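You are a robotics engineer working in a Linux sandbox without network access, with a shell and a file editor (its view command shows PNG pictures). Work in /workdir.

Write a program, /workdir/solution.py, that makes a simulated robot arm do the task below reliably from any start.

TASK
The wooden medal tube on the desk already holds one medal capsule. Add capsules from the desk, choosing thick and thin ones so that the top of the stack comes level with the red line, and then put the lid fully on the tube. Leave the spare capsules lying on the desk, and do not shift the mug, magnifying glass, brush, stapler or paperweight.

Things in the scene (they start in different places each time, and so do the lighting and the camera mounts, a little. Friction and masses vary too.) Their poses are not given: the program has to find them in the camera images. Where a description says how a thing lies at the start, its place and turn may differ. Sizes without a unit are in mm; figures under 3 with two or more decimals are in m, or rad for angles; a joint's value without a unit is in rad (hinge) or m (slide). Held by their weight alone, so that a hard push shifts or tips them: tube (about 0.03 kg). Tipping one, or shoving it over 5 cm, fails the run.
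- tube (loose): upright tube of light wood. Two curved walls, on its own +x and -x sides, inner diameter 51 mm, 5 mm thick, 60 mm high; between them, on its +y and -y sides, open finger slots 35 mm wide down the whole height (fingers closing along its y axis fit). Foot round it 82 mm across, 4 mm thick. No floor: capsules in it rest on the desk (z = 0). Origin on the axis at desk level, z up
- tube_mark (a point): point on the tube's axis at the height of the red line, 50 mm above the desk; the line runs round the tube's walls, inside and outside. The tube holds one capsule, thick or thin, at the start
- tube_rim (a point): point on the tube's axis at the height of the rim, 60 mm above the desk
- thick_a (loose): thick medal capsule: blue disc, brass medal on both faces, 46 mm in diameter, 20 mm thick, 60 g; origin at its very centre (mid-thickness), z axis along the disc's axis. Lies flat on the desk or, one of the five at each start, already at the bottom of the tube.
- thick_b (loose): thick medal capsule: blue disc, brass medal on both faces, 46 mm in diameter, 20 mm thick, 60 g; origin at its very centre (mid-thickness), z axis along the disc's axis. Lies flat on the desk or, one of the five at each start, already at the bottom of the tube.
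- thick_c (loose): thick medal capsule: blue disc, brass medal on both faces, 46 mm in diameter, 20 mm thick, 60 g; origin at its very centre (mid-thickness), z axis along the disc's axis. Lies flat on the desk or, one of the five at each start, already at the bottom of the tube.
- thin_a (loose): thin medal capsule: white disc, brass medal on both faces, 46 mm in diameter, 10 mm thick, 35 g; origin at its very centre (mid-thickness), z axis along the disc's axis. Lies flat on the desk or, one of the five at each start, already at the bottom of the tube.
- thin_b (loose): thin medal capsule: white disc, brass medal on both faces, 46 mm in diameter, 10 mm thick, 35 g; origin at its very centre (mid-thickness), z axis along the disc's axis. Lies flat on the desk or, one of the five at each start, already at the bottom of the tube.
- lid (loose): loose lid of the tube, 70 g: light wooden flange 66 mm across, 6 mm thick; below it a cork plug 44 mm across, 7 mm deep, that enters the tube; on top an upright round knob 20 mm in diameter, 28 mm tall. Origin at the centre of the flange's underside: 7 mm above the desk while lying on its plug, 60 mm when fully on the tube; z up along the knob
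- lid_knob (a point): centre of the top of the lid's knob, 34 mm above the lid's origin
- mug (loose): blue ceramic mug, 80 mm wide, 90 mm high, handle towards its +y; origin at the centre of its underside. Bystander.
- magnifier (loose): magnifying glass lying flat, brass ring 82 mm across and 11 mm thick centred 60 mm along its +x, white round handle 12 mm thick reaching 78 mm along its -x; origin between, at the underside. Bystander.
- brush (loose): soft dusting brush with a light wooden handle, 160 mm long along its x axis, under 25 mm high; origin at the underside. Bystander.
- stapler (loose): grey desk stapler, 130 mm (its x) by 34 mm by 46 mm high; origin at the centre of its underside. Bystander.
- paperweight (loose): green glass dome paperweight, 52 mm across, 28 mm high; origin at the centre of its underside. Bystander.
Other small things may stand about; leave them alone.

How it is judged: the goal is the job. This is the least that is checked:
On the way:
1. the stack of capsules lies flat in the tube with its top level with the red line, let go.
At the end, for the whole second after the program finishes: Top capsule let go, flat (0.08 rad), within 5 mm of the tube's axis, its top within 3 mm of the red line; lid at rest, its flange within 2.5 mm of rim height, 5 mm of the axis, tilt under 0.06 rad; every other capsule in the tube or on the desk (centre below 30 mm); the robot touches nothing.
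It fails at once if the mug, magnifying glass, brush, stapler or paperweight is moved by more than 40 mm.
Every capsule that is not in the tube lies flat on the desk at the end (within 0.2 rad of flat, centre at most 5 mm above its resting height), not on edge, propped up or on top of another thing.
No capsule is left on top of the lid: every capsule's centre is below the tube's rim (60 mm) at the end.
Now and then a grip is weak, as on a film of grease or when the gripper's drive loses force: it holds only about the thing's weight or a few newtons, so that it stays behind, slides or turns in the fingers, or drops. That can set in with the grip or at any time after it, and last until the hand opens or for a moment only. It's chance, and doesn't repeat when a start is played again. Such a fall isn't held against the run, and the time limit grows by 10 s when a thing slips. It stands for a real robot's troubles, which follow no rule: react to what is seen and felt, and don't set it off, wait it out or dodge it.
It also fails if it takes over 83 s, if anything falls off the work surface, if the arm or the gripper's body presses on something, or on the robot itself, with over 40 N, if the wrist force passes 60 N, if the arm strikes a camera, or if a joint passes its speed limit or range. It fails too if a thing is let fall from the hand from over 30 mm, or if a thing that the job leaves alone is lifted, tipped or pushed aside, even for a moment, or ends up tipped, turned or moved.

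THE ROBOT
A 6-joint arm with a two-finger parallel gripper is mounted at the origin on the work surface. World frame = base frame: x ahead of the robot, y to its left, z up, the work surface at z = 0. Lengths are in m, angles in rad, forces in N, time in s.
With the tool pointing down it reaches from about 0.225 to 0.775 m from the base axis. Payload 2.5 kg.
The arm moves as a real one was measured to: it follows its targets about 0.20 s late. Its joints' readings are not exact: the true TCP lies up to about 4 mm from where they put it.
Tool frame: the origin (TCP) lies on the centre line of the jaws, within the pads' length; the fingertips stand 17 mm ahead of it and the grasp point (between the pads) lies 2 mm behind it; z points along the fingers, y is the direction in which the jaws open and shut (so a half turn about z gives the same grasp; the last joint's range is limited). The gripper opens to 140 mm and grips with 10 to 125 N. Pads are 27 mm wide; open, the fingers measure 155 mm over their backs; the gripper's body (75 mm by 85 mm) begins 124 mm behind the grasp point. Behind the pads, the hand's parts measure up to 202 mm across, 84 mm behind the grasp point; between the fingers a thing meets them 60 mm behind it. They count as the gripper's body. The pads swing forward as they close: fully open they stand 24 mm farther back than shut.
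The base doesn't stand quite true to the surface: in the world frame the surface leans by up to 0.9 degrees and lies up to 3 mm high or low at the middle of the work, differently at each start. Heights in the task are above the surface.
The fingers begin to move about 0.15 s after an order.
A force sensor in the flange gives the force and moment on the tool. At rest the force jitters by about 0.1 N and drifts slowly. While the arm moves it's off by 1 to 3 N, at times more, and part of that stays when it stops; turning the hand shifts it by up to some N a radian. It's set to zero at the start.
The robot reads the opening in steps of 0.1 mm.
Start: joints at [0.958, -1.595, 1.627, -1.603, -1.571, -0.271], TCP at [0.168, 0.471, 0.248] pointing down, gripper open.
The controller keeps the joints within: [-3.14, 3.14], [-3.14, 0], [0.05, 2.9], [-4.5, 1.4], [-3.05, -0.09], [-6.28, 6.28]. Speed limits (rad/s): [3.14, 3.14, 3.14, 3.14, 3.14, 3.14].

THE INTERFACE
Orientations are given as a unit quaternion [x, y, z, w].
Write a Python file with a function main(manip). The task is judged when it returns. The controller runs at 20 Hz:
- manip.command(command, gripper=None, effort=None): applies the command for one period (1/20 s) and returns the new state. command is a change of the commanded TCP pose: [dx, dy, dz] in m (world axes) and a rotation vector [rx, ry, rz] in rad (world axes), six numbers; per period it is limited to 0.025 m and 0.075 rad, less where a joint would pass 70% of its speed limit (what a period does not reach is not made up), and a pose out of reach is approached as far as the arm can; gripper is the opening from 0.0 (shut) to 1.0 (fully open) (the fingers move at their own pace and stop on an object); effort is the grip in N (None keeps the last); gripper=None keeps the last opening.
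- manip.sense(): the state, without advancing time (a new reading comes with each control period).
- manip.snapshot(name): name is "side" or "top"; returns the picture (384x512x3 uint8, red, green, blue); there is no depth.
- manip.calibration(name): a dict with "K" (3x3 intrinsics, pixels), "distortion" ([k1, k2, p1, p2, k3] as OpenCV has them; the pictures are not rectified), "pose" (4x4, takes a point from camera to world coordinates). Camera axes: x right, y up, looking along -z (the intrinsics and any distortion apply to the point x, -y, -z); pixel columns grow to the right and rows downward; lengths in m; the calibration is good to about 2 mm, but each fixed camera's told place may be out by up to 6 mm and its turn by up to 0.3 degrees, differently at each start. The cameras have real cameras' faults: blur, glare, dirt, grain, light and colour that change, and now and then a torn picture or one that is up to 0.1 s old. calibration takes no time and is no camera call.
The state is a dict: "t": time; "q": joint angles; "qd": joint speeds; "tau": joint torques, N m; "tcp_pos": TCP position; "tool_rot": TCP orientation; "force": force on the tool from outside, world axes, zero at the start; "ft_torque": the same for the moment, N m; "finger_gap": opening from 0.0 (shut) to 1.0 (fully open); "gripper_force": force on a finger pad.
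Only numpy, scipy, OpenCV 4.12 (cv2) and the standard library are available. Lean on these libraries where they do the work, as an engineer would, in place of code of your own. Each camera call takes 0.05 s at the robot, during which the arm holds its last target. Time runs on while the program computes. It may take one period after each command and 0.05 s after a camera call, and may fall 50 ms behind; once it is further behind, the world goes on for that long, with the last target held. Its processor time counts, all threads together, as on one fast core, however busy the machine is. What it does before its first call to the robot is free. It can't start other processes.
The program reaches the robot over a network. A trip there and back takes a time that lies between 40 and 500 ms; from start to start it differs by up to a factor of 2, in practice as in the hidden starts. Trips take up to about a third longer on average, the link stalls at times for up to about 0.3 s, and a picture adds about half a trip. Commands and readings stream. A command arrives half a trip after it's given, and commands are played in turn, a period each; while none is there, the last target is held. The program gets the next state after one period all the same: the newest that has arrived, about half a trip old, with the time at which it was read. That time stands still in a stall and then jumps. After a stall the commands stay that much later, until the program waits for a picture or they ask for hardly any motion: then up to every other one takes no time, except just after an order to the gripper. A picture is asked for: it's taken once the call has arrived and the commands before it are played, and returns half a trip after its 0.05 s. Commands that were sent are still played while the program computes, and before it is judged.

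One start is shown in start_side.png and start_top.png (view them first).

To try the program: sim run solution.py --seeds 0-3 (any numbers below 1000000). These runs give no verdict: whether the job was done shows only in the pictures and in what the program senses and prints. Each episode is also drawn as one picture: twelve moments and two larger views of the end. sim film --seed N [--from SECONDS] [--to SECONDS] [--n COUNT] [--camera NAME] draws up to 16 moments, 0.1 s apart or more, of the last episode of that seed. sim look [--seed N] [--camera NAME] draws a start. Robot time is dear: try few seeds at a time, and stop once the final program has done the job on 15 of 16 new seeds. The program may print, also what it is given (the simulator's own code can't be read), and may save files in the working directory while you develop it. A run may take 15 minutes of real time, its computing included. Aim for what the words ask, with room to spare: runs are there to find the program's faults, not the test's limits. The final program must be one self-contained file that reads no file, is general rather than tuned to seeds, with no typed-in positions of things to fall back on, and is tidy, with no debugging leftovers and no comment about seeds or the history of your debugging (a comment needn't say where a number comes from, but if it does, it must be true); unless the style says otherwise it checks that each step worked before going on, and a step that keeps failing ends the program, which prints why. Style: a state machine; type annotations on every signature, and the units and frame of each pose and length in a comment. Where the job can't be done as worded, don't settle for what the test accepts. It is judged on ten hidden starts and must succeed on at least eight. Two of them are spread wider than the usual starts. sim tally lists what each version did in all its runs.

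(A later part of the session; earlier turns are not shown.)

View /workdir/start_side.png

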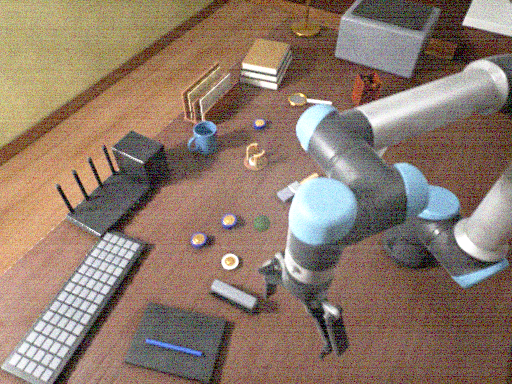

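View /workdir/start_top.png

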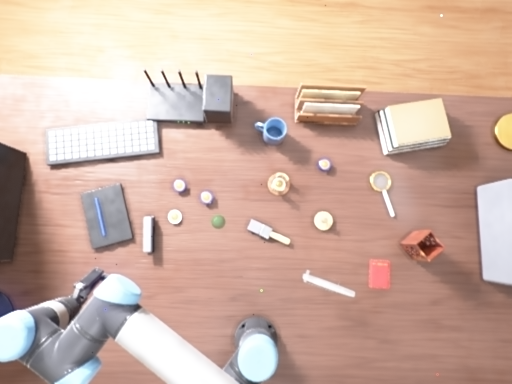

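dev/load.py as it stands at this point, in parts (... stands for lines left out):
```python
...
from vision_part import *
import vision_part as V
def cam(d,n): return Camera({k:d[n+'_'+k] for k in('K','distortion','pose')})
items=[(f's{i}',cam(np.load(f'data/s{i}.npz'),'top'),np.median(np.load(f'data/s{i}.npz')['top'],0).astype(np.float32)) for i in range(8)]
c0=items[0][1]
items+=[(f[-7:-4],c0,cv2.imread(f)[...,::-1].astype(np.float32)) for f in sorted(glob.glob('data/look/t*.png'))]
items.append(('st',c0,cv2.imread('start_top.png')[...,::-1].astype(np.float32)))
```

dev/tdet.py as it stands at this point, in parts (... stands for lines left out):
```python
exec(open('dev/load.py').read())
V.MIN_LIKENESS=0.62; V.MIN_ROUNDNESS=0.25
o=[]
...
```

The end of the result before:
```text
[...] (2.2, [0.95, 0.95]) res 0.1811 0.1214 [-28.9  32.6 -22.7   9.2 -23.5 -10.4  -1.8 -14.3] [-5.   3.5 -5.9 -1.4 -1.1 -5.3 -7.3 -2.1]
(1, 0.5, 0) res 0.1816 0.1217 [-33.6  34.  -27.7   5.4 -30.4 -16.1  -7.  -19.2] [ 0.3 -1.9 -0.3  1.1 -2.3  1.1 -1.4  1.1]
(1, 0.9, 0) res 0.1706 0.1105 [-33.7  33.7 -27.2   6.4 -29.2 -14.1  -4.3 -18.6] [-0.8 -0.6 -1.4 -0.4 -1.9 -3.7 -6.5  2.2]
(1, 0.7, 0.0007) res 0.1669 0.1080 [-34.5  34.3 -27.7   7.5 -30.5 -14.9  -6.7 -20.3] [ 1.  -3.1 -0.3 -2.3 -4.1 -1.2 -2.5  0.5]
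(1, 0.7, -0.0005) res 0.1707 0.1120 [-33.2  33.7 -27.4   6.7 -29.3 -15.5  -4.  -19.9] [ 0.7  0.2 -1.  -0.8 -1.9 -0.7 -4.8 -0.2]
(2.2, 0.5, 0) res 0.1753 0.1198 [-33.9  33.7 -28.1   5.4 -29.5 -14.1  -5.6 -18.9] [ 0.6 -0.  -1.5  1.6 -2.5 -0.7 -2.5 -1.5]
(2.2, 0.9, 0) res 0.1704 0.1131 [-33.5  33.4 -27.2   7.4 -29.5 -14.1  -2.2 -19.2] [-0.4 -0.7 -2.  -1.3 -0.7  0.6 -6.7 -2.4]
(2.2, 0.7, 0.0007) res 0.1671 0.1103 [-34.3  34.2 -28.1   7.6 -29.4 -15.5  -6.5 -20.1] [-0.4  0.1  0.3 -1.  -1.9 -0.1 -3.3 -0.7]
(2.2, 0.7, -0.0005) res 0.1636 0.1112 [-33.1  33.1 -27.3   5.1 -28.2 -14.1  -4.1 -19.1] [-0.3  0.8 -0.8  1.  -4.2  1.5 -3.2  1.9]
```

```bash
cd /workdir; cat > solution.py <<'E'
"""Fill the medal tube to its red line and put its lid on.

The cameras place things only to about a centimetre, and a capsule has 2.5 mm
of play in the tube. So the hand finds heights by touch, and it centres each
round thing under itself with two light squeezes at right angles. That includes
the tube, which it thereby moves by a few millimetres.

Units are m, rad, N and s unless a comment says otherwise. Positions are in the
robot's base frame; "seen" positions are in that frame as the top camera has it,
with the camera's error. A "height" is above the desk, a "z" is in the base
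frame. The tool always points down, and its "yaw" is the direction in which the
jaws move, from the base's x axis.
"""
from __future__ import annotations

from collections import Counter
from dataclasses import dataclass
from enum import Enum, auto
from itertools import combinations
from typing import Any, Callable

import cv2
import numpy as np
from scipy import ndimage, optimize
from scipy.spatial.transform import Rotation

Array = np.ndarray


class Setback(Exception):
    """A step did not work; the job can go on after a fresh look."""


class Slip(Setback):
    """The hand has lost what it held."""


# ---------------------------------------------------------------- the things

@dataclass(frozen=True)
class Kind:
    """A round thing. Lengths in m, heights above its underside."""
    name: str
    radius: float       # of its outline from above
    face: float         # height of the face that gives that outline
    width: float        # between the pads when it is gripped
    ledge: float        # height of what lies under the fingertips beside the grip
    tips: float         # height of the fingertips when it is gripped


THICK = Kind("thick capsule", 0.023, 0.020, 0.046, 0.000, 0.002)
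THIN = Kind("thin capsule", 0.023, 0.010, 0.046, 0.000, 0.002)
LID = Kind("lid", 0.033, 0.013, 0.020, 0.013, 0.020)
TUBE = Kind("tube", 0.041, 0.004, 0.061, 0.004, 0.007)

ALL_CAPSULES = 3 * THICK.face + 2 * THIN.face   # m, the five of them stacked
MARK, RIM = 0.050, 0.060                # m, heights of the red line and the rim
BORE, WALL = 0.0255, 0.0305             # m, inner and outer radius of the walls
WALL_ARC = float(np.arccos(0.0175 / BORE))      # rad, half of what one wall spans
SEATED, KNOB = RIM - 0.007, 0.094       # m, heights of a closed lid's underside and top
MEDAL = 0.016                           # m, radius of the medal in a capsule
SAME_HEIGHT = 0.0025                    # m, heights closer than this agree


@dataclass
class Sighting:
    """A thing found in the top picture."""
    kind: Kind
    xy: Array           # m, seen position of its axis
    score: float        # quality of the match, at most 1
    base: float = 0.0   # m, height of its underside


def distance(a: Array, b: Array) -> float:
    return float(np.linalg.norm(a - b))


def heading(angle: Array | float) -> Array:
    """Unit vectors (x, y) at the given angles, in the last axis."""
    return np.stack([np.cos(angle), np.sin(angle)], axis=-1)


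def ring(xy: Array, radius: float, angles: Array, z: float) -> Array:
    """Points (x, y, z) on a level circle round xy, all in m."""
    return np.column_stack([xy + radius * heading(angles), np.full(len(angles), z)])


# -------------------------------------------------------------------- vision

CELL = 0.0025                           # m, pixel size of the desk map
MAP_CORNER = np.array([0.15, -0.60])    # m, seen x of row 0 and y of column 0
MAP_SHAPE = (280, 480)                  # rows, columns: covers what the arm can reach
MAP_HEIGHT = 0.012                      # m, plane on which the map is drawn

# How things look from above, as rings: radii in mm, then lightness and
# yellowness relative to the desk. Only the proportions matter. Capsules have a
# second look for pictures so bright that the brass is washed out.
LOOKS = [
    (THIN, [0, 9, 18, 21, 24, 28, 36], [59, 53, 93, 86, 52, 3, 0], [34, 23, 0, -5, -6, -4, 0]),
    (THIN, [0, 9, 18, 21, 24, 28, 36], [51, 51, 68, 69, 54, 8, 0], [8, -4, -26, -29, -26, -14, -3]),
    (THICK, [0, 9, 15, 18, 22, 27, 36], [82, 74, 74, 48, 8, 1, 0], [45, 27, 2, -9, -18, -15, -4]),
    (THICK, [0, 9, 15, 18, 22, 27, 36], [65, 64, 71, 54, 14, 1, 0], [14, -3, -26, -34, -37, -27, -6]),
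    (LID, [0, 6, 15, 28, 33, 37, 46], [36, 38, 64, 77, 38, 2, 0], [22, 22, 20, 14, 10, 7, 2]),
]
BRIGHT_EDGE = {THIN: 0.024, THICK: 0.019, LID: 0.033}   # m, radius of each one's light disc
OPPONENTS = np.array([[1 / 3, 1 / 3, 1 / 3], [0.5, 0.5, -1.0]])  # RGB to lightness, yellowness
MIN_PIECE_SCORE, MIN_TUBE_SCORE = 0.72, 0.45


class Camera:
    """A fixed camera, in OpenCV's conventions."""

    def __init__(self, manip: Any, name: str) -> None:
        self.manip, self.name = manip, name
        calibration = manip.calibration(name)
        pose = np.asarray(calibration["pose"], float)
        self.matrix = np.asarray(calibration["K"], float)
        self.distortion = np.asarray(calibration["distortion"], float)
        self.centre = pose[:3, 3]                           # m, base frame
        self.rotation = (pose[:3, :3] * [1, -1, -1]).T      # base to camera

    def picture(self) -> Array:
        """Median of three shots, against grain and torn pictures."""
        a, b, c = (self.manip.snapshot(self.name) for _ in range(3))
        return np.clip(c, np.minimum(a, b), np.maximum(a, b)).astype(np.float32)

    def project(self, points: Array) -> Array:
        """Pixels (column, row) of base-frame points (m)."""
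        local = (points.reshape(-1, 3) - self.centre) @ self.rotation.T
        pixels, _ = cv2.projectPoints(local, np.zeros(3), np.zeros(3), self.matrix, self.distortion)
        return pixels.reshape(*points.shape[:-1], 2)

    def desk_map(self, picture: Array) -> Array:
        """The picture laid flat on the desk: rows along x, columns along y."""
        corner = np.append(MAP_CORNER, MAP_HEIGHT) - self.centre
        cell_to_ray = self.rotation @ np.column_stack([[0, CELL, 0], [CELL, 0, 0], corner])
        maps = cv2.initUndistortRectifyMap(self.matrix, self.distortion, np.linalg.inv(cell_to_ray),
                                           np.eye(3), MAP_SHAPE[::-1], cv2.CV_32FC1)
        return cv2.remap(picture, *maps, cv2.INTER_CUBIC, borderMode=cv2.BORDER_REPLICATE)

    def along_ray(self, xy: Array, height: float, new_height: float) -> Array:
        """Where the line of sight through (xy, height) is at new_height (all m)."""
        share = (self.centre[2] - new_height) / (self.centre[2] - height)
        return self.centre[:2] + (xy - self.centre[:2]) * share


def correlate(image: Array, kernel: Array) -> Array:
    """Correlation with a square kernel of odd size, the size of the image."""
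    padded = cv2.copyMakeBorder(image, *[len(kernel) // 2] * 4, cv2.BORDER_REPLICATE)
    return cv2.matchTemplate(padded, kernel.astype(np.float32), cv2.TM_CCORR)


def peaks(score: Array, least: float) -> list[tuple[Array, float]]:
    """Local maxima above least, as (seen position in m on the map's plane, score)."""
    summit = (score >= cv2.dilate(score, np.ones((9, 9)))) & (score > least)
    found = []
    for row, column in np.argwhere(summit[2:-2, 2:-2]) + 2:
        patch = score[row - 2:row + 3, column - 2:column + 3]
        crown = np.maximum(patch - np.median(patch), 1e-9)
        cell = np.add(ndimage.center_of_mass(crown), [row - 2, column - 2])
        found.append((MAP_CORNER + cell * CELL, float(score[row, column])))
    return found


class DeskView:
    """A top picture, laid flat and compared with the bare desk."""

    def __init__(self, camera: Camera, picture: Array) -> None:
        self.camera = camera
        desk = camera.desk_map(picture)
        small = cv2.resize(desk, None, fx=0.25, fy=0.25, interpolation=cv2.INTER_AREA)
        small = cv2.medianBlur(np.clip(small, 0, 255).astype(np.uint8), 17)
        bare = cv2.resize(small.astype(np.float32), MAP_SHAPE[::-1]) + 1.0
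        smooth = cv2.GaussianBlur(desk, (0, 0), 0.9)
        gain = ((smooth * bare).sum(axis=2) / (bare ** 2).sum(axis=2))[..., None]
        # A shadow only scales the desk's colour down, so it is neither feature nor clutter.
        self.features = cv2.transform(smooth - np.minimum(gain, 1.0) * bare, OPPONENTS)
        tint = np.linalg.norm(smooth - gain * bare, axis=2)
        clutter = (tint > max(9.0, 3.5 * np.median(tint))) | (gain[..., 0] > 1.25)
        self.clutter = ndimage.binary_opening(clutter, np.ones((3, 3)))
        shade = cv2.transform(smooth, OPPONENTS).sum(axis=2)
        slope = np.array([cv2.Sobel(shade, -1, *order, scale=1 / 8) for order in ((0, 1), (1, 0))])
        self.uphill = slope / (np.hypot(*slope) + 2.0)      # about unit length on clear edges

    def likeness(self, radii: list[int], profiles: list[list[int]]) -> Array:
        """Normalised correlation of each cell's surroundings with one of LOOKS."""
        reach = int(radii[-1] * 1e-3 / CELL)
        radius = np.hypot(*np.mgrid[-reach:reach + 1, -reach:reach + 1]) * CELL * 1e3
        window = (radius <= radii[-1]) / np.count_nonzero(radius <= radii[-1])
        variance = correlate((self.features ** 2).sum(axis=2), window)
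        product, energy = 0.0, 0.0
        for channel, profile in zip(cv2.split(self.features), profiles):
            template = np.interp(radius, radii, profile)
            template -= (template * window).sum()
            product += correlate(channel, template * window)
            variance -= correlate(channel, window) ** 2
            energy += float((template ** 2 * window).sum())
        blank = 16.0    # grey levels squared: keeps faint stains from scoring high
        return product / np.sqrt(energy * (np.maximum(variance, 0.0) + blank))

    def roundness(self, radius: float) -> Array:
        """How much of a light disc's edge of this radius (m) shows round each cell, up to 1."""
        offset = np.mgrid[-20:21, -20:21] * CELL
        reach = np.maximum(np.hypot(*offset), CELL)
        band = np.exp(-0.5 * ((reach - radius) / 0.0015) ** 2)
        return sum(correlate(uphill, -part / reach * band / band.sum())
                   for uphill, part in zip(self.uphill, offset))

    def find_pieces(self) -> list[Sighting]:
        """Capsules and lid, best match first, none on top of another."""
        edges = {kind: np.maximum(self.roundness(r), 0.0) for kind, r in BRIGHT_EDGE.items()}
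        found = [Sighting(kind, self.camera.along_ray(xy, MAP_HEIGHT, kind.face), score)
                 for kind, radii, *profiles in LOOKS
                 for xy, score in peaks(self.likeness(radii, profiles) * np.sqrt(edges[kind]),
                                        MIN_PIECE_SCORE)]
        pieces: list[Sighting] = []
        for new in sorted(found, key=lambda s: -s.score):
            if all(distance(new.xy, old.xy) > 0.03 for old in pieces):
                pieces.append(new)
        return pieces

    def find_tubes(self) -> list[Sighting]:
        """Light circles the size of the tube's foot with brass in the middle, best first."""
        score = self.roundness(TUBE.radius)
        # The magnifier and the mug are as wide, but bluer than the desk in the middle.
        score[cv2.blur(self.features[..., 1], (7, 7)) < 0] = 0.0
        found = [Sighting(TUBE, self.camera.along_ray(xy, MAP_HEIGHT, TUBE.face), value)
                 for xy, value in peaks(score, MIN_TUBE_SCORE)]
        return sorted(found, key=lambda s: -s.score)

    def free_space(self, target: Sighting, others: list[Sighting]) -> Array:
        """Map of the distance (m) to the nearest thing but the target; negative inside one."""
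        def paint(xy: Array, radius: float, value: int) -> None:
            row, column = np.round((xy - MAP_CORNER) / CELL).astype(int)
            cv2.circle(taken, (int(column), int(row)), round(radius / CELL), value, -1)

        taken = self.clutter.astype(np.uint8)
        halo = 0.010    # m, blur round a thing's outline
        paint(target.xy, target.kind.radius + halo, 0)
        if target.kind is TUBE:
            paint(self.camera.along_ray(target.xy, RIM, MAP_HEIGHT), WALL + halo, 0)
        for other in others:
            paint(other.xy, other.kind.radius, 1)
        outside, inside = (cv2.distanceTransform(m, cv2.DIST_L2, 5) for m in (1 - taken, taken))
        return (outside - inside) * CELL


class TubeFit:
    """Compares a drawing of the tube with one picture, each face in whatever colour suits it.

    A pose is x, y (m, base frame as this camera has it) and the yaw of the tube's x axis.
    """

    SIZE, FINE, FACETS = 44, 4, 6       # crop in pixels, oversampling, facets to a wall
    FOOT, SIDE, FACE, BRASS, TOP, FLAT = 1, 2, 3, 4, 5, 6   # labels; FLAT and up are facets
    LABELS, TERMS = FLAT + 4 * (FACETS + 1), FLAT + 6

    def __init__(self, camera: Camera, picture: Array, xy: Array, stack: float) -> None:
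        """xy: rough position of the tube; stack: height of its contents (m)."""
        self.camera, self.stack = camera, stack
        self.circle = np.linspace(0, 2 * np.pi, 24, endpoint=False)
        size = self.SIZE
        self.corner = np.round(camera.project(np.append(xy, RIM / 2))) - size // 2
        crop = cv2.getRectSubPix(picture, (size, size), tuple(self.corner + (size - 1) / 2))
        around = np.vstack([ring(xy, TUBE.radius + 0.014, self.circle, 0.0),
                            ring(xy, WALL + 0.016, self.circle, RIM)])
        hull = cv2.convexHull(np.round(camera.project(around) - self.corner).astype(np.int32))
        self.window = cv2.fillConvexPoly(np.zeros((size, size), np.uint8), hull, 1) > 0
        desk = np.median(crop[self.window ^ ndimage.binary_erosion(self.window)], axis=0)
        self.colours = (np.maximum(crop, desk)[self.window] / 255.0) ** 2.2    # linear, no shadows
        rows, columns = np.indices((size * self.FINE,) * 2) // self.FINE
        self.pixel_of = (rows * size + columns).ravel()

    def faces(self, pose: Array) -> tuple[list[tuple[int, Array]], Array]:
        """(label, polygon in m) from far to near, and each label's terms of shading."""
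        xy, towards = pose[:2], self.camera.centre[:2] - pose[:2]
        shading = np.zeros((self.LABELS, self.TERMS))
        shading[:self.FLAT, :self.FLAT] = np.eye(self.FLAT)
        far, near, tops = [], [], []
        for middle in (pose[2], pose[2] + np.pi):
            angles = middle + np.linspace(-WALL_ARC, WALL_ARC, self.FACETS + 1)
            outline = np.vstack([ring(xy, WALL, angles, RIM), ring(xy, BORE, angles[::-1], RIM)])
            for k, (a, b) in enumerate(zip(outline, np.roll(outline, -1, axis=0))):
                normal = np.array([b[1] - a[1], a[0] - b[0]]) / distance(a, b)
                if normal @ towards > 0:
                    label = self.FLAT + len(tops) * len(outline) + k
                    first = self.FLAT + (3 if self.FACETS < k <= 2 * self.FACETS else 0)
                    shading[label, first:first + 3] = [1.0, *normal]
                    quad = np.array([a, b, [*b[:2], TUBE.face], [*a[:2], TUBE.face]])
                    (near if ((a + b)[:2] / 2 - xy) @ towards > 0 else far).append((label, quad))
            tops.append((self.TOP, outline))
        contents = [(self.SIDE, ring(xy, THICK.radius, self.circle, height))
                    for height in np.arange(TUBE.face, self.stack, 0.005)]
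        contents += [(self.FACE, ring(xy, THICK.radius, self.circle, self.stack)),
                     (self.BRASS, ring(xy, MEDAL, self.circle, self.stack))]
        foot = [(self.FOOT, ring(xy, TUBE.radius, self.circle, TUBE.face))]
        return foot + far + contents + near + tops, shading

    def misfit(self, pose: Array) -> float:
        """Log of the squared colour error that the drawing leaves."""
        faces, shading = self.faces(pose)
        labels, polygons = zip(*faces)
        pixels = self.camera.project(np.vstack(polygons)) - self.corner
        points = np.round(((pixels + 0.5) * self.FINE - 0.5) * 16).astype(np.int32)
        drawing = np.zeros((self.SIZE * self.FINE,) * 2, np.uint8)
        for label, polygon in zip(labels, np.split(points, np.cumsum([len(p) for p in polygons]))):
            cv2.fillPoly(drawing, [polygon], label, shift=4)
        cover = np.bincount(self.pixel_of * self.LABELS + drawing.ravel(),
                            minlength=self.SIZE ** 2 * self.LABELS)
        terms = (cover.reshape(-1, self.LABELS) @ shading).reshape(self.SIZE, self.SIZE, -1)
        basis = cv2.GaussianBlur(terms, (5, 5), 0.7)[self.window]
        paint = np.linalg.solve(basis.T @ basis + 10 * np.eye(self.TERMS), basis.T @ self.colours)
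        return float(np.log(((basis @ paint - self.colours) ** 2).sum() + 1e-9))

    def refine(self, pose: Array, step: float) -> Array:
        """The best pose near this one; step: expected error of x and y (m)."""
        scale = np.array([step, step, 0.12])
        options = {"initial_simplex": np.vstack([np.zeros(3), np.eye(3)]),
                   "xatol": 0.07, "fatol": 1.0, "maxfev": 60}
        best = optimize.minimize(lambda u: self.misfit(pose + u * scale), np.zeros(3),
                                 method="Nelder-Mead", options=options)
        return pose + best.x * scale


def best_yaw(fits: list[TubeFit], poses: list[Array]) -> float:
    """The coarse yaw that suits all fits best, each at its own position."""
    return float(min(np.linspace(-np.pi / 2, np.pi / 2, 12, endpoint=False),
                     key=lambda yaw: sum(f.misfit(np.append(p[:2], yaw)) for f, p in zip(fits, poses))))


def locate_tube(views: list[tuple[Camera, Array]], xy: Array, stack: float) -> tuple[list[Array], float]:
    """The tube's position (m) as each camera has it, and its yaw from all of them."""
    places = []
    for camera, picture in views:
        fit = TubeFit(camera, picture, xy, stack)
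        places.append(fit.refine(np.append(xy, best_yaw([fit], [xy])), 0.005)[:2])
    fits = [TubeFit(*view, place, stack) for view, place in zip(views, places)]
    yaw = best_yaw(fits, places)
    poses = [fit.refine(np.append(place, yaw), 0.002) for fit, place in zip(fits, places)]
    turn = np.array([0.0, 0.0, 0.12])
    sharpness = [max(f.misfit(p + turn) + f.misfit(p - turn) - 2 * f.misfit(p), 1e-3)
                 for f, p in zip(fits, poses)]
    return [p[:2] for p in poses], float(np.average([p[2] for p in poses], weights=np.square(sharpness)))


class Trend:
    """A quantity that is nearly linear over the desk, learnt from a few samples."""

    MIDDLE = np.array([0.5, 0.0])       # m, about the middle of the arm's reach

    def __init__(self, level: float, slope: float, noise: float, size: int) -> None:
        """Standard deviations of its mean (m), its slope and a sample (m); its dimension."""
        self.covariance = np.diag([level, slope, slope]) ** 2
        self.noise = noise
        self.weights = np.zeros((3, size))

    def terms(self, xy: Array) -> Array:
        return np.append(1.0, xy - self.MIDDLE)

    def at(self, xy: Array) -> Array:
        return self.terms(xy) @ self.weights

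    def doubt(self, xy: Array) -> float:
        """Standard deviation (m) of the estimate at xy."""
        return float(np.sqrt(self.terms(xy) @ self.covariance @ self.terms(xy)))

    def learn(self, xy: Array, value: Array | float) -> None:
        link = self.covariance @ self.terms(xy)
        gain = link / (self.doubt(xy) ** 2 + self.noise ** 2)
        self.weights += np.outer(gain, value - self.at(xy))
        self.covariance -= np.outer(gain, link)


# ------------------------------------------------------------------- the arm

PERIOD = 0.05                           # s
STROKE = 0.140                          # m, full opening of the jaws
GRIP = 12.0                             # N, so light that a jammed thing slides in the pads
FAST, CARRY, DOWN, GENTLE = 0.45, 0.35, 0.25, 0.07      # m/s
TURN_RATE, JOINT_RATE = 1.4, 2.0        # rad/s
NEAREST = 0.26                          # m, paths keep this far from the base's axis
LEAD = 0.0012                           # m, most that a touching move's target leads the TCP


def tip_ahead(opening: float) -> float:
    """How far (m) the fingertips stand below the TCP; they swing on links of about 0.1 m."""
    return 0.017 - 0.1 * float(np.cos(0.05) - np.cos(np.arcsin(opening / 0.2 - 0.05)))


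class Arm:
    """Straight moves of the downward tool, moves by touch, and the jaws."""

    def __init__(self, manip: Any) -> None:
        self.manip = manip
        self.state = manip.sense()
        self.target = np.array(self.state["tcp_pos"], float)    # m, commanded TCP
        self.yaw = self.measured_yaw()                          # commanded, not wrapped
        self.opening = STROKE                                   # m, commanded
        self.held: Kind | None = None

    @property
    def gap(self) -> float:
        """Measured opening (m)."""
        return float(self.state["finger_gap"]) * STROKE

    @property
    def z(self) -> float:
        """Measured z of the TCP (m)."""
        return float(self.state["tcp_pos"][2])

    def measured_yaw(self) -> float:
        jaws = Rotation.from_quat(self.state["tool_rot"]).apply([0.0, 1.0, 0.0])
        return float(np.arctan2(jaws[1], jaws[0]))

    def nearest_yaw(self, yaw: float) -> float:
        """The same grasp as yaw with the least turning, well inside the wrist's range."""
        same = yaw % np.pi + np.pi * np.arange(-2, 2)
        return float(min(same[np.abs(same) < 3.6], key=lambda a: abs(a - self.yaw)))

    def step(self, target: Array | None = None, yaw: float | None = None,
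             opening: float | None = None) -> None:
        """One period towards a TCP position (m), yaw and opening (m); None keeps each."""
        target = self.target if target is None else target
        yaw = self.yaw if yaw is None else yaw
        change = [*(target - self.target), 0.0, 0.0, yaw - self.yaw]
        if opening is None:
            self.state = self.manip.command(change)
        else:
            self.state = self.manip.command(change, opening / STROKE, GRIP)
            self.opening = opening
        self.target, self.yaw = np.array(target, float), yaw
        if self.held and self.gap < self.held.width - 0.008:
            name, self.held = self.held.name, None
            raise Slip(f"the {name} slipped out of the hand")

    def wait_for(self, done: Callable[[], bool], timeout: float) -> bool:
        end = self.state["t"] + timeout
        while not done() and self.state["t"] < end:
            self.step()
        return done()

    def pause(self, duration: float) -> None:
        self.wait_for(lambda: False, duration)

    def move(self, xy: Array, z: float, yaw: float | None = None, speed: float = FAST,
             stop: Callable[[], bool] | None = None) -> None:
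        """Send the TCP straight to xy, z (m), unless stop() comes true; does not wait for it."""
        start, start_yaw = self.target, self.yaw
        way = np.append(xy, z) - start
        turn = 0.0 if yaw is None else yaw - start_yaw
        line = start + np.linspace(0, 1, 21)[:, None] * way
        swing = 20 * np.abs(np.diff(np.arctan2(line[:, 1], line[:, 0]))).max()
        duration = max(np.linalg.norm(way) / speed, abs(turn) / TURN_RATE,
                       (1.2 * swing + abs(turn)) / JOINT_RATE)
        count = max(1, int(np.ceil(duration / PERIOD)))
        pace = np.convolve(np.ones(count), np.ones(min(count + 1, 5)))
        for share in np.cumsum(pace) / pace.sum():
            if stop and stop():
                return
            point = start + share * way
            point[:2] *= max(1.0, NEAREST / np.hypot(*point[:2]))
            self.step(point, start_yaw + share * turn)

    def move_z(self, z: float, speed: float = FAST) -> None:
        self.move(self.target[:2], z, speed=speed)

    def arrived(self, within: float = 0.0006) -> bool:
        """Is the TCP within this distance (m) of its target, and turned as told?"""
        return (distance(self.state["tcp_pos"], self.target) < within
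                and abs(np.sin(self.measured_yaw() - self.yaw)) < 40 * within)

    def settle(self, within: float = 0.0006) -> None:
        if not self.wait_for(lambda: self.arrived(within), 2.0):
            raise Setback("the arm does not reach its target")

    def feeler(self, force: float) -> Callable[[], bool]:
        """A test for a push from below of this much (N) more than now, or for any on empty pads."""
        rest = self.state["force"][2]
        return lambda: bool(self.state["force"][2] - rest > force
                            or (not self.held and self.state["gripper_force"] > 0.5))

    def back_off(self) -> float:
        """Take the load off after a contact; returns the TCP's z (m) at the contact."""
        contact = self.z
        self.step(np.append(self.target[:2], contact + 0.002))
        return contact

    def touch(self, lowest: float, force: float = 3.0) -> float | None:
        """Creep down to a contact and return its TCP z (m), or None on reaching z = lowest.

        The target never leads the measured TCP by more than LEAD, which bounds the
        force however late the readings come.
        """
        self.settle(LEAD)
        felt, end = self.feeler(force), self.state["t"] + 8.0
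        while not felt():
            if self.z < lowest:
                return None
            if self.state["t"] > end:
                break
            self.step(np.append(self.target[:2], min(self.target[2], self.z - LEAD)))
        return self.back_off()

    def lower(self, z: float) -> float | None:
        """Take the held thing down to TCP z (m); returns the TCP's z if it meets something."""
        felt = self.feeler(5.0)
        self.move(self.target[:2], z, speed=GENTLE, stop=felt)
        self.wait_for(lambda: felt() or self.arrived(LEAD), 2.0)
        return self.back_off() if felt() else None

    def open_to(self, opening: float) -> None:
        """Let go and set the jaws to an opening (m)."""
        self.held = None
        self.step(opening=opening)
        if not self.wait_for(lambda: abs(self.gap - opening) < 0.002, 2.0):
            raise Setback("the jaws do not open")

    def squeeze(self, width: float) -> bool:
        """Close softly; is there something about this wide (m) between the pads?"""
        for opening in np.arange(self.opening, width - 0.004, -0.005)[1:]:
            self.step(opening=float(opening))
        self.step(opening=max(width - 0.015, 0.0))
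        self.wait_for(lambda: self.state["gripper_force"] > GRIP / 2 or self.gap < width + 0.001, 1.5)
        self.pause(0.12)
        return abs(self.gap - width) < 0.005

    def stop(self) -> None:
        """Come to rest, and take the measured pose as the commanded one if it is free of load."""
        self.held = None
        if not self.wait_for(self.arrived, 1.0) and self.state["gripper_force"] < 0.5:
            self.target = np.array(self.state["tcp_pos"], float)
            self.yaw += float(np.arcsin(np.sin(self.measured_yaw() - self.yaw)))


# ------------------------------------------------------------ choosing grips

# Points of a finger seen from above: out from the pad's face, across it, and how
# far each may overlap a neighbour, since the outer parts are higher up (all m).
FINGER = np.array([(out, across, spare) for across in (-0.0135, 0.0, 0.0135)
                   for out, spare in ((0.0, 0.0), (0.008, 0.0), (0.020, 0.004), (0.035, 0.013))])
PLAY = 0.005                            # m, each side, round a thing whose place is well known
AMPLE = 0.012                           # m, clearance beyond which more is no better


@dataclass
class Grip:
    """Two squeezes that centre a thing under the hand."""
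    thing: Sighting
    opening: float      # m, before the first squeeze
    yaws: tuple[float, float]
    shift: Array        # m, base frame: drawn away from its neighbours between the squeezes
    turn_low: bool      # the fingers can go round it without rising
    merit: float        # m, clearance less penalties


def room_at(space: Array, points: Array) -> Array:
    """Values (m) of a free-space map at seen positions (m, in the last axis)."""
    cells = np.moveaxis((points - MAP_CORNER) / CELL, -1, 0)
    return ndimage.map_coordinates(space, cells, order=1, mode="nearest")


def finger_room(space: Array, xy: Array, yaws: Array, opening: float) -> Array:
    """Clearance (m) of both fingers at each yaw, round the seen position xy (m)."""
    reach = (heading(yaws)[:, None] * (opening / 2 + FINGER[:, :1])
             + heading(yaws + np.pi / 2)[:, None] * FINGER[:, 1:2])
    return (np.minimum(room_at(space, xy + reach), room_at(space, xy - reach)) + FINGER[:, 2]).min(axis=1)


def plan_grip(space: Array, thing: Sighting, error: float, tube_yaw: float) -> Grip:
    """The roomiest grip on a thing whose position may be off by error (m)."""
    width, shifts = thing.kind.width, [np.zeros(2)]
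    if thing.kind is TUBE:
        # Only the walls can be squeezed; a smaller angle between the squeezes centres less well.
        pairs = np.radians([(-45, 45), (-45, 15), (-15, 45), (-45, -15), (15, 45), (-15, 15)]) + tube_yaw
    else:
        pairs = np.radians(np.arange(0, 180, 10)[:, None] + [0, 90])
    if thing.kind in (THICK, THIN):
        shifts += [far * way for far in (0.015, 0.030) for way in heading(np.arange(8) * np.pi / 4)]
    opening, again = width + 2 * max(PLAY, error), width + 2 * PLAY
    first = finger_room(space, thing.xy, pairs[:, 0], opening)
    penalty = 0.012 * np.abs(np.cos(pairs[:, 1] - pairs[:, 0]))
    grips = []
    for shift in shifts:
        spot = thing.xy + shift
        room = np.minimum(first, finger_room(space, spot, pairs[:, 1], again))
        if shift.any():
            room = np.minimum(room, finger_room(space, spot, pairs[:, 0], again))
            room = np.minimum(room, room_at(space, np.array([spot, spot - shift / 2])).min() - width / 2)
        merit = np.minimum(room, AMPLE + error) - penalty - 0.15 * np.linalg.norm(shift)
        best = int(np.argmax(merit + 0.01 * np.minimum(room, 0.04)))
        around = finger_room(space, spot, np.radians(np.arange(0, 180, 10)), again).min()
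        grips.append(Grip(thing, opening, tuple(pairs[best]), shift, around > error, float(merit[best])))
    return max(grips, key=lambda grip: grip.merit)


# ------------------------------------------------------------------- the job

LOOKOUT = np.array([0.28, 0.0, 0.28])   # m, TCP: folded up, the arm hides nothing that matters
HIGH = 0.20                             # m, TCP z for crossing to and from the lookout
CLEAR = 0.10                            # m, height of a carried thing: above the mug
TRIES = 4                               # failures of one step that end the program


class State(Enum):
    SURVEY = auto()         # look at the desk
    REGISTER = auto()       # centre a capsule, so that the next look shows the camera's error
    CENTRE_TUBE = auto()
    GAUGE_STACK = auto()    # feel how high the stack is
    PICK = auto()
    ADD_CAPSULE = auto()
    PUT_BACK = auto()       # a capsule that would not go in
    CLOSE_TUBE = auto()
    GAUGE_LID = auto()      # feel whether the lid is fully on
    DONE = auto()


class Job:
    """The state machine: each step checks its own result and returns the next state."""

    def __init__(self, manip: Any) -> None:
        self.arm = Arm(manip)
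        self.top, self.side = Camera(manip, "top"), Camera(manip, "side")
        self.desk = Trend(0.0025, 0.008, 0.0005, 1)     # m, z of the desk
        self.offset = Trend(0.006, 0.005, 0.0008, 2)    # m, base frame less seen position
        self.registered = False
        self.view: DeskView | None = None
        self.capsules: list[Sighting] = []              # those on the desk
        self.lid: Sighting | None = None
        self.tube: Sighting | None = None
        self.tube_yaw = 0.0                             # of the tube's x axis
        self.tube_spot: Array | None = None             # m, where the hand has centred the tube
        self.tube_seen: Array | None = None             # m, where it was first seen after that
        self.ready: Grip | None = None                  # of a capsule left centred at self.spot
        self.spot = np.zeros(2)                         # m, where the last piece was centred
        self.dropped_from: list[Array] | None = None    # m, seen places of the others at a slip
        self.stack = THICK.face                         # m, its height, or the most it can be
        self.stack_sure = False
        self.lid_sure = False
        self.carried: Kind | None = None                # taken up since the last look

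    def run(self) -> None:
        steps = {State.SURVEY: self.survey, State.REGISTER: self.register,
                 State.CENTRE_TUBE: self.centre_tube, State.GAUGE_STACK: self.gauge_stack,
                 State.PICK: self.pick, State.ADD_CAPSULE: self.add_capsule,
                 State.PUT_BACK: self.put_back, State.CLOSE_TUBE: self.close_tube,
                 State.GAUGE_LID: self.gauge_lid}
        state, failures = State.SURVEY, Counter()
        while state is not State.DONE:
            self.say(state.name)
            try:
                state = steps[state]()
            except Setback as setback:
                self.say(f"{state.name} failed: {setback}")
                self.withdraw()
                failures[state] += 1
                if failures[state] >= TRIES:
                    self.say(f"giving up: {state.name} keeps failing ({setback})")
                    return
                state = State.SURVEY
        if not self.all_accounted_for():
            self.say("the tube is filled and closed, but a spare capsule is not seen flat on the desk")
        else:
            self.say("done: the tube is filled to the line and closed")

    def say(self, message: str) -> None:
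        print(f"{self.arm.state['t']:5.1f} s  {message}")

    def decide(self) -> State:
        if not self.registered:
            return State.REGISTER
        if self.lid and self.lid.base > 0:
            return State.DONE if self.lid_sure else State.GAUGE_LID
        if self.tube_spot is None:
            return State.CENTRE_TUBE
        return State.PICK if self.stack_sure else State.GAUGE_STACK

    # ---- looking

    def survey(self) -> State:
        if self.view is not None:
            self.arm.move(self.arm.target[:2], max(self.arm.target[2], HIGH))
            self.arm.move(LOOKOUT[:2], LOOKOUT[2])
        picture = self.top.picture()
        self.view = DeskView(self.top, picture)
        pieces = self.view.find_pieces()
        lids = [piece for piece in pieces if piece.kind is LID]
        if self.find_lid_on_tube(lids):
            return self.decide()
        tube = self.find_tube(lids)
        pieces = [piece for piece in pieces if distance(piece.xy, tube.xy) > 0.045]
        self.lid = next((piece for piece in pieces if piece.kind is LID), None)
        self.capsules = [piece for piece in pieces if piece.kind is not LID][:4]
        self.count_capsules()
        views = [(self.top, picture), (self.side, self.side.picture())]
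        (tube.xy, side_xy), self.tube_yaw = locate_tube(views, tube.xy, self.stack)
        self.tube = tube
        self.check_centred_things()
        return self.decide()

    def find_lid_on_tube(self, lids: list[Sighting]) -> bool:
        """Is the lid, once carried, seen on the tube? If so, notes where."""
        if self.carried is LID:
            for lid in lids:
                xy = self.top.along_ray(lid.xy, LID.face, SEATED + LID.face)
                if distance(xy, self.tube.xy) < WALL:
                    self.lid = Sighting(LID, xy, lid.score, SEATED)
                    self.lid_sure &= distance(xy, self.tube.xy) < 0.005
                    return True
        self.lid_sure = False
        return False

    def find_tube(self, lids: list[Sighting]) -> Sighting:
        for tube in self.view.find_tubes():
            if self.tube is not None:
                if distance(tube.xy, self.tube.xy) < 0.05:
                    return tube
            elif not lids or distance(tube.xy, lids[0].xy) > LID.radius:
                return tube
        raise Setback("the tube is not to be seen")

    def on_desk(self) -> float:
        """Total thickness (m) of the capsules seen on the desk."""
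        return sum(capsule.kind.face for capsule in self.capsules)

    def all_accounted_for(self) -> bool:
        return abs(self.on_desk() + self.stack - ALL_CAPSULES) < SAME_HEIGHT

    def count_capsules(self) -> None:
        """What is not on the desk is in the tube; with one unaccounted for, the stack is gauged."""
        missing = ALL_CAPSULES - self.on_desk()
        if self.tube is None:
            self.stack_sure = len(self.capsules) == 4 and missing > THIN.face - SAME_HEIGHT
            self.stack = min(missing, THICK.face) if self.stack_sure else THICK.face
        elif self.carried in (THICK, THIN) and missing > self.stack + SAME_HEIGHT:
            self.stack, self.stack_sure = min(self.stack + self.carried.face, MARK), False
        self.carried = None

    def check_centred_things(self) -> None:
        """Learn the camera's error from things the hand has centred, and notice a shifted tube."""
        if self.ready and not self.registered:
            same = [c for c in self.capsules
                    if c.kind is self.ready.thing.kind and distance(self.place_of(c), self.spot) < 0.025]
            if not same:
                self.ready = None
                raise Setback("the centred capsule is not where it was left")
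            self.offset.learn(same[0].xy, self.spot - same[0].xy)
            self.registered = True
        if self.tube_spot is None:
            self.tube_seen = None
        elif self.tube_seen is None and distance(self.place_of(self.tube), self.tube_spot) < 0.005:
            self.tube_seen = self.tube.xy
            self.offset.learn(self.tube.xy, self.tube_spot - self.tube.xy)
        elif self.tube_seen is None or distance(self.tube.xy, self.tube_seen) > 0.002:
            self.tube_spot = self.tube_seen = None

    # ---- planning

    def place_of(self, thing: Sighting) -> Array:
        """Base-frame position (m) of a seen thing."""
        return thing.xy + self.offset.at(thing.xy)

    def tcp_z(self, xy: Array, height: float, opening: float) -> float:
        """TCP z (m) that puts the fingertips at a height (m) over xy, with this opening (m)."""
        return float(self.desk.at(xy)[0]) + height + tip_ahead(opening)

    def plan(self, thing: Sighting) -> Grip:
        others = [other for other in (*self.capsules, self.lid, self.tube)
                  if other and other is not thing and not thing.base]
        error = 0.002 + 2.0 * self.offset.doubt(thing.xy)
        return plan_grip(self.view.free_space(thing, others), thing, error, self.tube_yaw)

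    def useful_capsules(self) -> list[Sighting]:
        """Capsules that are part of some way to fill the tube to the line."""
        if not self.stack_sure:
            return [capsule for capsule in self.capsules if capsule.kind is THICK]
        return [capsule for count in (1, 2, 3) for group in combinations(self.capsules, count)
                if abs(self.stack + sum(c.kind.face for c in group) - MARK) < SAME_HEIGHT
                and (count < 3 or len(self.capsules) < 4) for capsule in group]

    def plan_capsule(self) -> Grip:
        """The grip on the next capsule: one that was dropped, or else the one with most room."""
        useful = list({id(capsule): capsule for capsule in self.useful_capsules()}.values())
        if not useful:
            raise Setback("the capsules in sight cannot fill the tube to the line")
        if self.dropped_from is not None:
            useful = [capsule for capsule in useful
                      if all(distance(capsule.xy, xy) > 0.005 for xy in self.dropped_from)] or useful
        return max(map(self.plan, useful),
                   key=lambda grip: grip.merit - 0.005 * distance(grip.thing.xy, self.tube.xy))

    # ---- moving

    def go_over(self, xy: Array, yaw: float, opening: float) -> None:
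        """Bring the empty hand over xy (m) with this yaw and opening (m)."""
        arm = self.arm
        arm.step(opening=opening)
        z = HIGH if arm.target[2] >= HIGH else self.tcp_z(xy, CLEAR, opening)
        arm.move(xy, z, arm.nearest_yaw(yaw))

    def rise(self) -> None:
        """Take the empty hand straight up, clear of everything."""
        xy = self.arm.target[:2]
        self.arm.move_z(max(self.arm.target[2], self.tcp_z(xy, CLEAR + 0.015, 0.0)))

    def withdraw(self) -> None:
        """After a setback: stop, open a little, and go straight up."""
        arm = self.arm
        arm.stop()
        arm.step(opening=min(max(arm.gap + 2 * PLAY, arm.opening), STROKE))
        arm.pause(0.4)
        self.rise()

    def feel_ledge(self, grip: Grip) -> float:
        """Bring the open fingers down beside a thing; returns the z (m) of its underside."""
        thing, xy = grip.thing, self.arm.target[:2]
        expected = self.tcp_z(xy, thing.base + thing.kind.ledge, grip.opening)
        margin = 0.0012 + 2.7 * self.desk.doubt(xy) + (0.009 if thing.base else 0.0)
        self.arm.move_z(expected + margin, DOWN)
        contact = self.arm.touch(expected - margin - 0.004)
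        if contact is None:
            raise Setback(f"nothing is felt beside the {thing.kind.name}")
        underside = contact - tip_ahead(grip.opening) - thing.kind.ledge
        if not thing.base and contact < expected + margin - 0.0003:
            self.desk.learn(xy, underside)
        return underside

    def squeeze(self, kind: Kind) -> None:
        if not self.arm.squeeze(kind.width):
            raise Setback(f"the jaws close to {self.arm.gap * 1e3:.0f} mm on the {kind.name}")

    def centre(self, grip: Grip) -> Array:
        """Squeeze a thing from two sides and keep hold; returns where (m) its axis now is."""
        arm, kind = self.arm, grip.thing.kind
        xy = self.place_of(grip.thing)
        first, second = grip.yaws
        self.go_over(xy, first, grip.opening)
        z = self.feel_ledge(grip) + kind.tips + tip_ahead(kind.width)
        arm.move_z(z)
        arm.settle()
        self.squeeze(kind)
        if grip.shift.any():
            xy = xy + grip.shift
            arm.move(xy, z + 0.0015, speed=GENTLE)
            arm.move_z(z)
            arm.settle(LEAD)
        arm.open_to(kind.width + 2 * PLAY)
        if not grip.turn_low:
            arm.move_z(z + RIM + 0.01)
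        arm.move(xy, arm.target[2], arm.nearest_yaw(second))
        if not grip.turn_low:
            arm.move_z(z, DOWN)
        arm.settle()
        self.squeeze(kind)
        return xy

    def tube_axis(self, height: float) -> Array:
        """Base-frame x, y (m) of the tube's axis at a height (m): it leans with the desk."""
        return self.tube_spot - height * self.desk.weights[1:, 0]

    def held_z(self, kind: Kind, xy: Array, height: float) -> float:
        """TCP z (m) that puts the held thing's underside at a height (m) over xy."""
        return self.tcp_z(xy, height + kind.tips, kind.width)

    def let_go(self, kind: Kind, z: float) -> None:
        """Release at TCP z (m) and rise."""
        self.arm.held = None
        self.arm.move_z(z)
        self.arm.open_to(kind.width + 2 * PLAY)
        self.rise()

    # ---- steps with the hand

    def register(self) -> State:
        self.ready, grip = None, self.plan_capsule()
        self.spot = self.centre(grip)
        self.let_go(grip.thing.kind, self.arm.target[2])
        self.ready = grip
        return State.SURVEY

    def centre_tube(self) -> State:
        spot = self.centre(self.plan(self.tube))
        self.let_go(TUBE, self.arm.target[2])
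        self.tube_spot, self.tube_seen = spot, None
        return self.decide()

    def gauge_stack(self) -> State:
        """Close the jaws through the slots, lower and lower, until they meet a capsule."""
        arm, xy, opening = self.arm, self.tube_axis(MARK), THICK.width + 2 * PLAY

        def meets(height: float) -> bool:
            arm.move_z(self.tcp_z(xy, height, THICK.width), GENTLE)
            arm.settle()
            arm.squeeze(THICK.width)
            met = arm.gap > THICK.width - 0.008
            arm.open_to(opening)
            return met

        self.go_over(xy, self.tube_yaw + np.pi / 2, opening)
        arm.move_z(self.tcp_z(xy, RIM + 0.002, opening), DOWN)
        if arm.touch(self.tcp_z(xy, RIM - 0.002, opening)) is not None:
            self.tube_spot = None
            raise Setback("the fingers do not enter the slots")
        if meets(self.stack + 0.004):
            raise Setback("a capsule stands up in the tube")
        while self.stack > THIN.face + SAME_HEIGHT and not meets(self.stack - 0.005):
            self.stack -= THIN.face
        self.stack_sure = True
        self.rise()
        return State.SURVEY

    def pick(self) -> State:
        arm, ready, self.ready = self.arm, self.ready, None
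        if self.stack > MARK - SAME_HEIGHT:
            if self.lid is None:
                raise Setback("the lid is not seen standing on the desk")
            kind, self.spot = LID, self.centre(self.plan(self.lid))
        elif ready and any(distance(self.place_of(c), self.spot) < 0.002 for c in self.useful_capsules()):
            kind = ready.thing.kind
            self.go_over(self.spot, ready.yaws[1], kind.width + 2 * PLAY)
            arm.move_z(self.held_z(kind, self.spot, 0.0), DOWN)
            arm.settle()
            self.squeeze(kind)
        else:
            grip = self.plan_capsule()
            kind, self.spot = grip.thing.kind, self.centre(grip)
        self.dropped_from = [c.xy for c in self.capsules if distance(self.place_of(c), self.spot) > 0.04]
        self.carried = arm.held = kind
        self.pick_yaw = arm.yaw
        arm.move_z(self.held_z(kind, self.spot, CLEAR), CARRY)
        return State.CLOSE_TUBE if kind is LID else State.ADD_CAPSULE

    def add_capsule(self) -> State:
        arm, kind, xy = self.arm, self.carried, self.tube_axis(MARK)
        arm.move(xy, self.held_z(kind, xy, CLEAR), arm.nearest_yaw(self.tube_yaw + np.pi / 2), CARRY)
        arm.settle(0.003)
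        rim, seat = self.held_z(kind, xy, RIM), self.held_z(kind, xy, self.stack)
        if (arm.lower(rim + 0.002) or arm.touch(rim - kind.tips - 0.0015)) is not None:
            return State.PUT_BACK
        contact = arm.lower(seat + 0.003)
        if contact is None:
            contact = arm.touch(seat - THIN.face - 0.003)
        sure = contact is not None and abs(contact - seat) < SAME_HEIGHT
        if contact is not None and contact > seat + SAME_HEIGHT:
            # It has slid or turned in the fingers: press it flat on the stack.
            contact = arm.touch(seat, force=12.0)
        self.let_go(kind, arm.z if contact is None else contact)
        self.stack, self.stack_sure = self.stack + kind.face, sure
        self.carried = self.dropped_from = None
        return State.SURVEY

    def put_back(self) -> State:
        arm, kind = self.arm, self.carried
        self.tube_spot = None
        arm.move_z(self.held_z(kind, self.spot, CLEAR), CARRY)
        arm.move(self.spot, arm.target[2], self.pick_yaw, CARRY)
        arm.settle(0.003)
        floor = self.held_z(kind, self.spot, 0.0)
        arm.lower(floor + 0.003)
        contact = arm.touch(floor - 0.002, force=8.0)
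        self.let_go(kind, floor if contact is None else contact)
        raise Setback(f"the {kind.name} met the rim and was put back")

    def close_tube(self) -> State:
        arm, xy = self.arm, self.tube_axis(RIM)
        arm.move(xy, self.held_z(LID, xy, CLEAR), speed=CARRY)
        arm.settle(0.003)
        seat = self.held_z(LID, xy, SEATED)
        contact = arm.lower(seat + 0.003)
        if contact is None:
            contact = arm.touch(seat - 0.008)
        self.lid_sure = contact is not None and abs(contact - seat) < 0.002
        self.let_go(LID, arm.z if contact is None else contact)
        return State.SURVEY

    def gauge_lid(self) -> State:
        """Touch the knob's top; if the lid is not fully on, take it up and put it on again."""
        arm, xy = self.arm, self.place_of(self.lid)
        self.go_over(xy, arm.yaw, 0.0)
        top = self.tcp_z(xy, KNOB, 0.0)
        arm.move_z(top + 0.012, DOWN)
        contact = arm.touch(top - 0.004)
        self.rise()
        self.lid_sure = (contact is not None and abs(contact - top) < 0.002
                         and distance(self.lid.xy, self.tube.xy) < 0.005)
        if self.lid_sure:
            return State.DONE
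        self.relids += 1
        return State.PICK


def main(manip: Any) -> None:
    Job(manip).run()
E
cat > dev/load.py <<'E'
import sys,time,glob; sys.path.insert(0,'/workdir')
from solution import *
import solution as V
class M:
    def __init__(s,d): s.d=d
    def calibration(s,n): return {k:s.d[n+'_'+k] for k in('K','distortion','pose')}
def cam(d,n): return Camera(M(d),n)
items=[(f's{i}',cam(np.load(f'data/s{i}.npz'),'top'),np.median(np.load(f'data/s{i}.npz')['top'],0).astype(np.float32)) for i in range(8)]
c0=items[0][1]
items+=[(f[-7:-4],c0,cv2.imread(f)[...,::-1].astype(np.float32)) for f in sorted(glob.glob('data/look/t*.png'))]
items.append(('st',c0,cv2.imread('start_top.png')[...,::-1].astype(np.float32)))
E
cat > dev/tdet.py <<'E'
exec(open('dev/load.py').read())
V.MIN_PIECE_SCORE=0.58
for n,c,im in items:
    t=time.process_time(); v=DeskView(c,im); th=v.find_pieces(); tu=v.find_tubes(); t=time.process_time()-t
    ins=[s for s in th if np.linalg.norm(s.xy-tu[0].xy)<.045]; th=[s for s in th if np.linalg.norm(s.xy-tu[0].xy)>=.045]
    good=[s for s in th if s.score>.72]+tu[:1]; g=[]
    for s in good:
        G=plan_grip(v.free_space(s,[o for o in good if o is not s]),s,0.005,0); g.append('%s%.0f%s%s'%(s.kind.name[:4],G.merit*1e3,'s'*int(G.shift.any()),'' if G.turn_low else '^'))
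    print(n,'%.2f'%t,'|'.join(' '.join('%.2f'%s.score for s in th if s.kind is k) for k in (THIN,THICK,LID)),[s.kind.name[:5]+'%.2f'%s.score for s in ins],*g)
for i in range(8):
    D=np.load(f'data/s{i}.npz'); xy=DeskView(*items[i][1:]).find_tubes()[0].xy; t=time.process_time()
    p,y=locate_tube([(cam(D,n),np.median(D[n],0).astype('f')) for n in('top','side')],xy,.01 if i in(4,7) else .02)
    print(i,((p-xy)*1e3).round(1).tolist(),np.degrees(y),time.process_time()-t)
E
OMP_NUM_THREADS=1 python3 dev/tdet.py
```

```text
s0 0.19 0.95 0.94|0.95 0.93|0.92 [] thin17 thic0^ thin17 thic2^ lid17 tube17
s1 0.16 0.95 0.95|0.92 0.92|0.92 [] thin17 thin17 thic2^ lid17 thic3^ tube17
s2 0.12 0.95 0.95|0.92 0.91|0.83 [] thin13s^ thin17 thic17 thic2s^ lid17 tube7^
s3 0.11 0.95 0.92|0.91 0.90|0.80 ['thick0.58'] thin17 thin17 thic2s thic1^ lid17 tube17
s4 0.11 0.96|0.91 0.91 0.90|0.89 [] thin17 thic17^ thic4s^ thic17 lid17 tube17
s5 0.11 0.96 0.94|0.93 0.93 0.60|0.93 ['thick0.63'] thin17 thin12s thic2^ thic1^ lid17 tube17
s6 0.11 0.92 0.91|0.88 0.83 0.63|0.94 [] lid11 thin15s thin17^ thic12s thic2^ tube8^
s7 0.11 0.94|0.93 0.93 0.92|0.94 ['lid0.59'] thin11s lid14 thic10s thic2^ thic2^ tube17
100 0.11 0.95 0.95|0.92 0.91 0.60|0.89 [] thin17 thin17 thic17 thic17 lid17 tube17
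101 0.11 0.94 0.93|0.95 0.93|0.93 [] thic12s thin17 thin17 lid17 thic3^ tube6^
102 0.11 0.94 0.91|0.95 0.93 0.69|0.90 [] thic17^ thin17 thic13s thin15^ lid17 tube17
103 0.11 0.94|0.94 0.92 0.92|0.89 ['thin 0.60'] thic4s thin17 thic12s thic5s lid5^ tube17^
104 0.11 0.95 0.95|0.96 0.94|0.91 [] thic17 thin17 thin15s thic15^ lid17 tube17
105 0.11 0.94 0.91|0.93 0.93|0.93 [] thin17 thic3^ thic12s lid17 thin17 tube11^
106 0.11 0.96 0.94|0.93 0.89 0.62|0.91 [] thin17 thin17^ thic17 lid17 thic7s tube7
107 0.11 0.94|0.93 0.93 0.92 0.62|0.94 ['lid0.64'] lid17 thin17 thic2s^ thic17 thic3s^ tube6^
108 0.11 0.95 0.94|0.94 0.94 0.61|0.88 ['thick0.68'] thin17 thin17^ thic3s^ thic17^ lid16 tube17
109 0.11 0.95 0.95|0.93 0.92|0.92 ['thick0.66'] thin17 thin17 thic17 lid17 thic17 tube17
110 0.11 0.96 0.95|0.96 0.95|0.90 ['thick0.61'] thin17 thic17 thin17 thic17 lid17 tube17
111 0.11 0.94 0.92|0.92 0.89|0.92 [] thin17 thin17 thic17 lid17 thic17^ tube17
112 0.11 0.92|0.91 0.87 0.87|0.88 ['lid0.61'] thin17 thic4^ lid17 thic2^ thic2s^ tube17
113 0.11 0.94|0.91 0.91 0.90|0.90 ['thin 0.68'] thin17^ thic13s thic17 thic4s lid17 tube-0^
114 0.11 0.93 0.90|0.86 0.84 0.64|0.90 [] thin17 thin17 lid17 thic17 thic17 tube17
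115 0.11 0.96 0.96|0.94 0.92|0.88 [] thin17 thin17^ thic12s thic3^ lid17 tube17
116 0.11 0.94 0.92|0.85 0.83|0.89 [] thin17 thin17 lid17 thic7s thic17 tube-3^
117 0.11 0.94|0.94 0.93 0.92 0.67|0.91 ['thin 0.72'] thin12s thic17 thic17^ thic17 lid17 tube16
118 0.11 0.88|0.88 0.88 0.82|0.85 [] thic2^ thin12s thic6s lid17 thic1s^ tube17
119 0.11 0.94 0.93|0.94 0.92 0.60|0.93 [] thic11s^ thin15s lid17 thin17 thic2^ tube17
120 0.11 0.94 0.92|0.91 0.87|0.92 [] thin17 lid17 thin17 thic10s thic13s^ tube17
121 0.11 0.92|0.87 0.84 0.82|0.90 ['thin 0.65'] thin17 lid17 thic17 thic17 thic3^ tube17
122 0.11 0.93 0.93|0.92 0.87 0.62|0.89 ['thick0.58'] thin17 thin17 thic17 lid17 thic17 tube17
123 0.11 0.93 0.90|0.95 0.93 0.65|0.87 ['thick0.68'] thic17 thin17 thic12s thin17 lid17 tube17
124 0.11 0.95 0.93|0.95 0.88 0.60 0.59|0.87 [] thic10s^ thin17 thin17 thic2^ lid17 tube17
125 0.11 0.93 0.92|0.91 0.86|0.83 ['thick0.58'] thin17^ thin17 thic17 thic17 lid17 tube17
126 0.11 0.94 0.93|0.92 0.92 0.66|0.92 [] thin17 thin17 lid17 thic2^ thic8s tube13^
127 0.11 0.95 0.92|0.94 0.87 0.62|0.91 [] thin17 thic17 thin17 lid17 thic0s^ tube17
128 0.11 0.95|0.93 0.92 0.86 0.64|0.90 ['thick0.67'] thin17 thic17 thic15s^ lid17 thic4s^ tube17
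129 0.11 0.91 0.90|0.90 0.84|0.86 [] thin17^ thin17 thic17^ lid17 thic1^ tube17
130 0.11 0.95|0.93 0.91 0.91 0.70|0.90 ['thin 0.67'] thin17 thic12s thic3^ thic6s^ lid17 tube11
131 0.11 0.91|0.92 0.92 0.86|0.86 ['lid0.67'] thic1^ thic3^ thin17 lid9^ thic3^ tube17
132 0.11 0.95 0.94|0.94 0.92 0.60|0.93 ['thick0.62'] thin12s^ thic3^ thin17 lid17 thic17 tube17
133 0.11 0.95 0.94|0.92 0.90|0.93 ['thick0.61'] thin17 thin17 lid17 thic12s thic5s^ tube17
134 0.11 0.94 0.93|0.90 0.85|0.90 [] thin17 thin17 lid17 thic13s thic17 tube17
135 0.11 0.95|0.95 0.93 0.92|0.92 [] thin17 thic12s thic11s^ lid17 thic3^ tube17
136 0.12 0.94 0.94|0.93 0.93 0.67|0.90 [] thin17^ thin17 thic5s thic17^ lid17 tube17
137 0.11 0.96|0.95 0.91 0.90|0.85 [] thin17^ thic17 thic11s^ thic5^ lid17 tube17
138 0.11 0.95 0.94|0.92 0.88|0.93 ['thick0.58'] thin17 thin15s lid17 thic2s^ thic2^ tube5^
139 0.11 0.95 0.95|0.91 0.91|0.87 [] thin17 thin17 thic17 thic17 lid17 tube17
st 0.11 0.88|0.89 0.88 0.87|0.82 [] thic2^ thic1^ thin17 thic7s lid17 tube17
0 [[-2.0, 1.2], [-12.0, 5.9]] -34.61476358634524 0.492585244999999
1 [[6.5, -1.2], [-1.2, -8.0]] 32.753971386043254 0.47431894799999874
2 [[-1.1, 0.8], [0.4, 8.2]] -29.277032043337112 0.4182040229999995
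3 [[-4.3, 0.6], [-4.6, 2.5]] 7.113833138844719 0.44874902799999994
4 [[-2.8, 1.4], [-1.3, 7.2]] -30.268780675500878 0.4445384280000013
5 [[-3.2, 1.4], [-2.1, 4.4]] -16.17401112334368 0.4385183010000002
6 [[-0.6, -0.4], [3.1, 2.5]] -8.237001441641821 0.4236247070000001
7 [[-1.5, -0.4], [2.3, 3.3]] -21.42572801105931 0.44078662300000104
```

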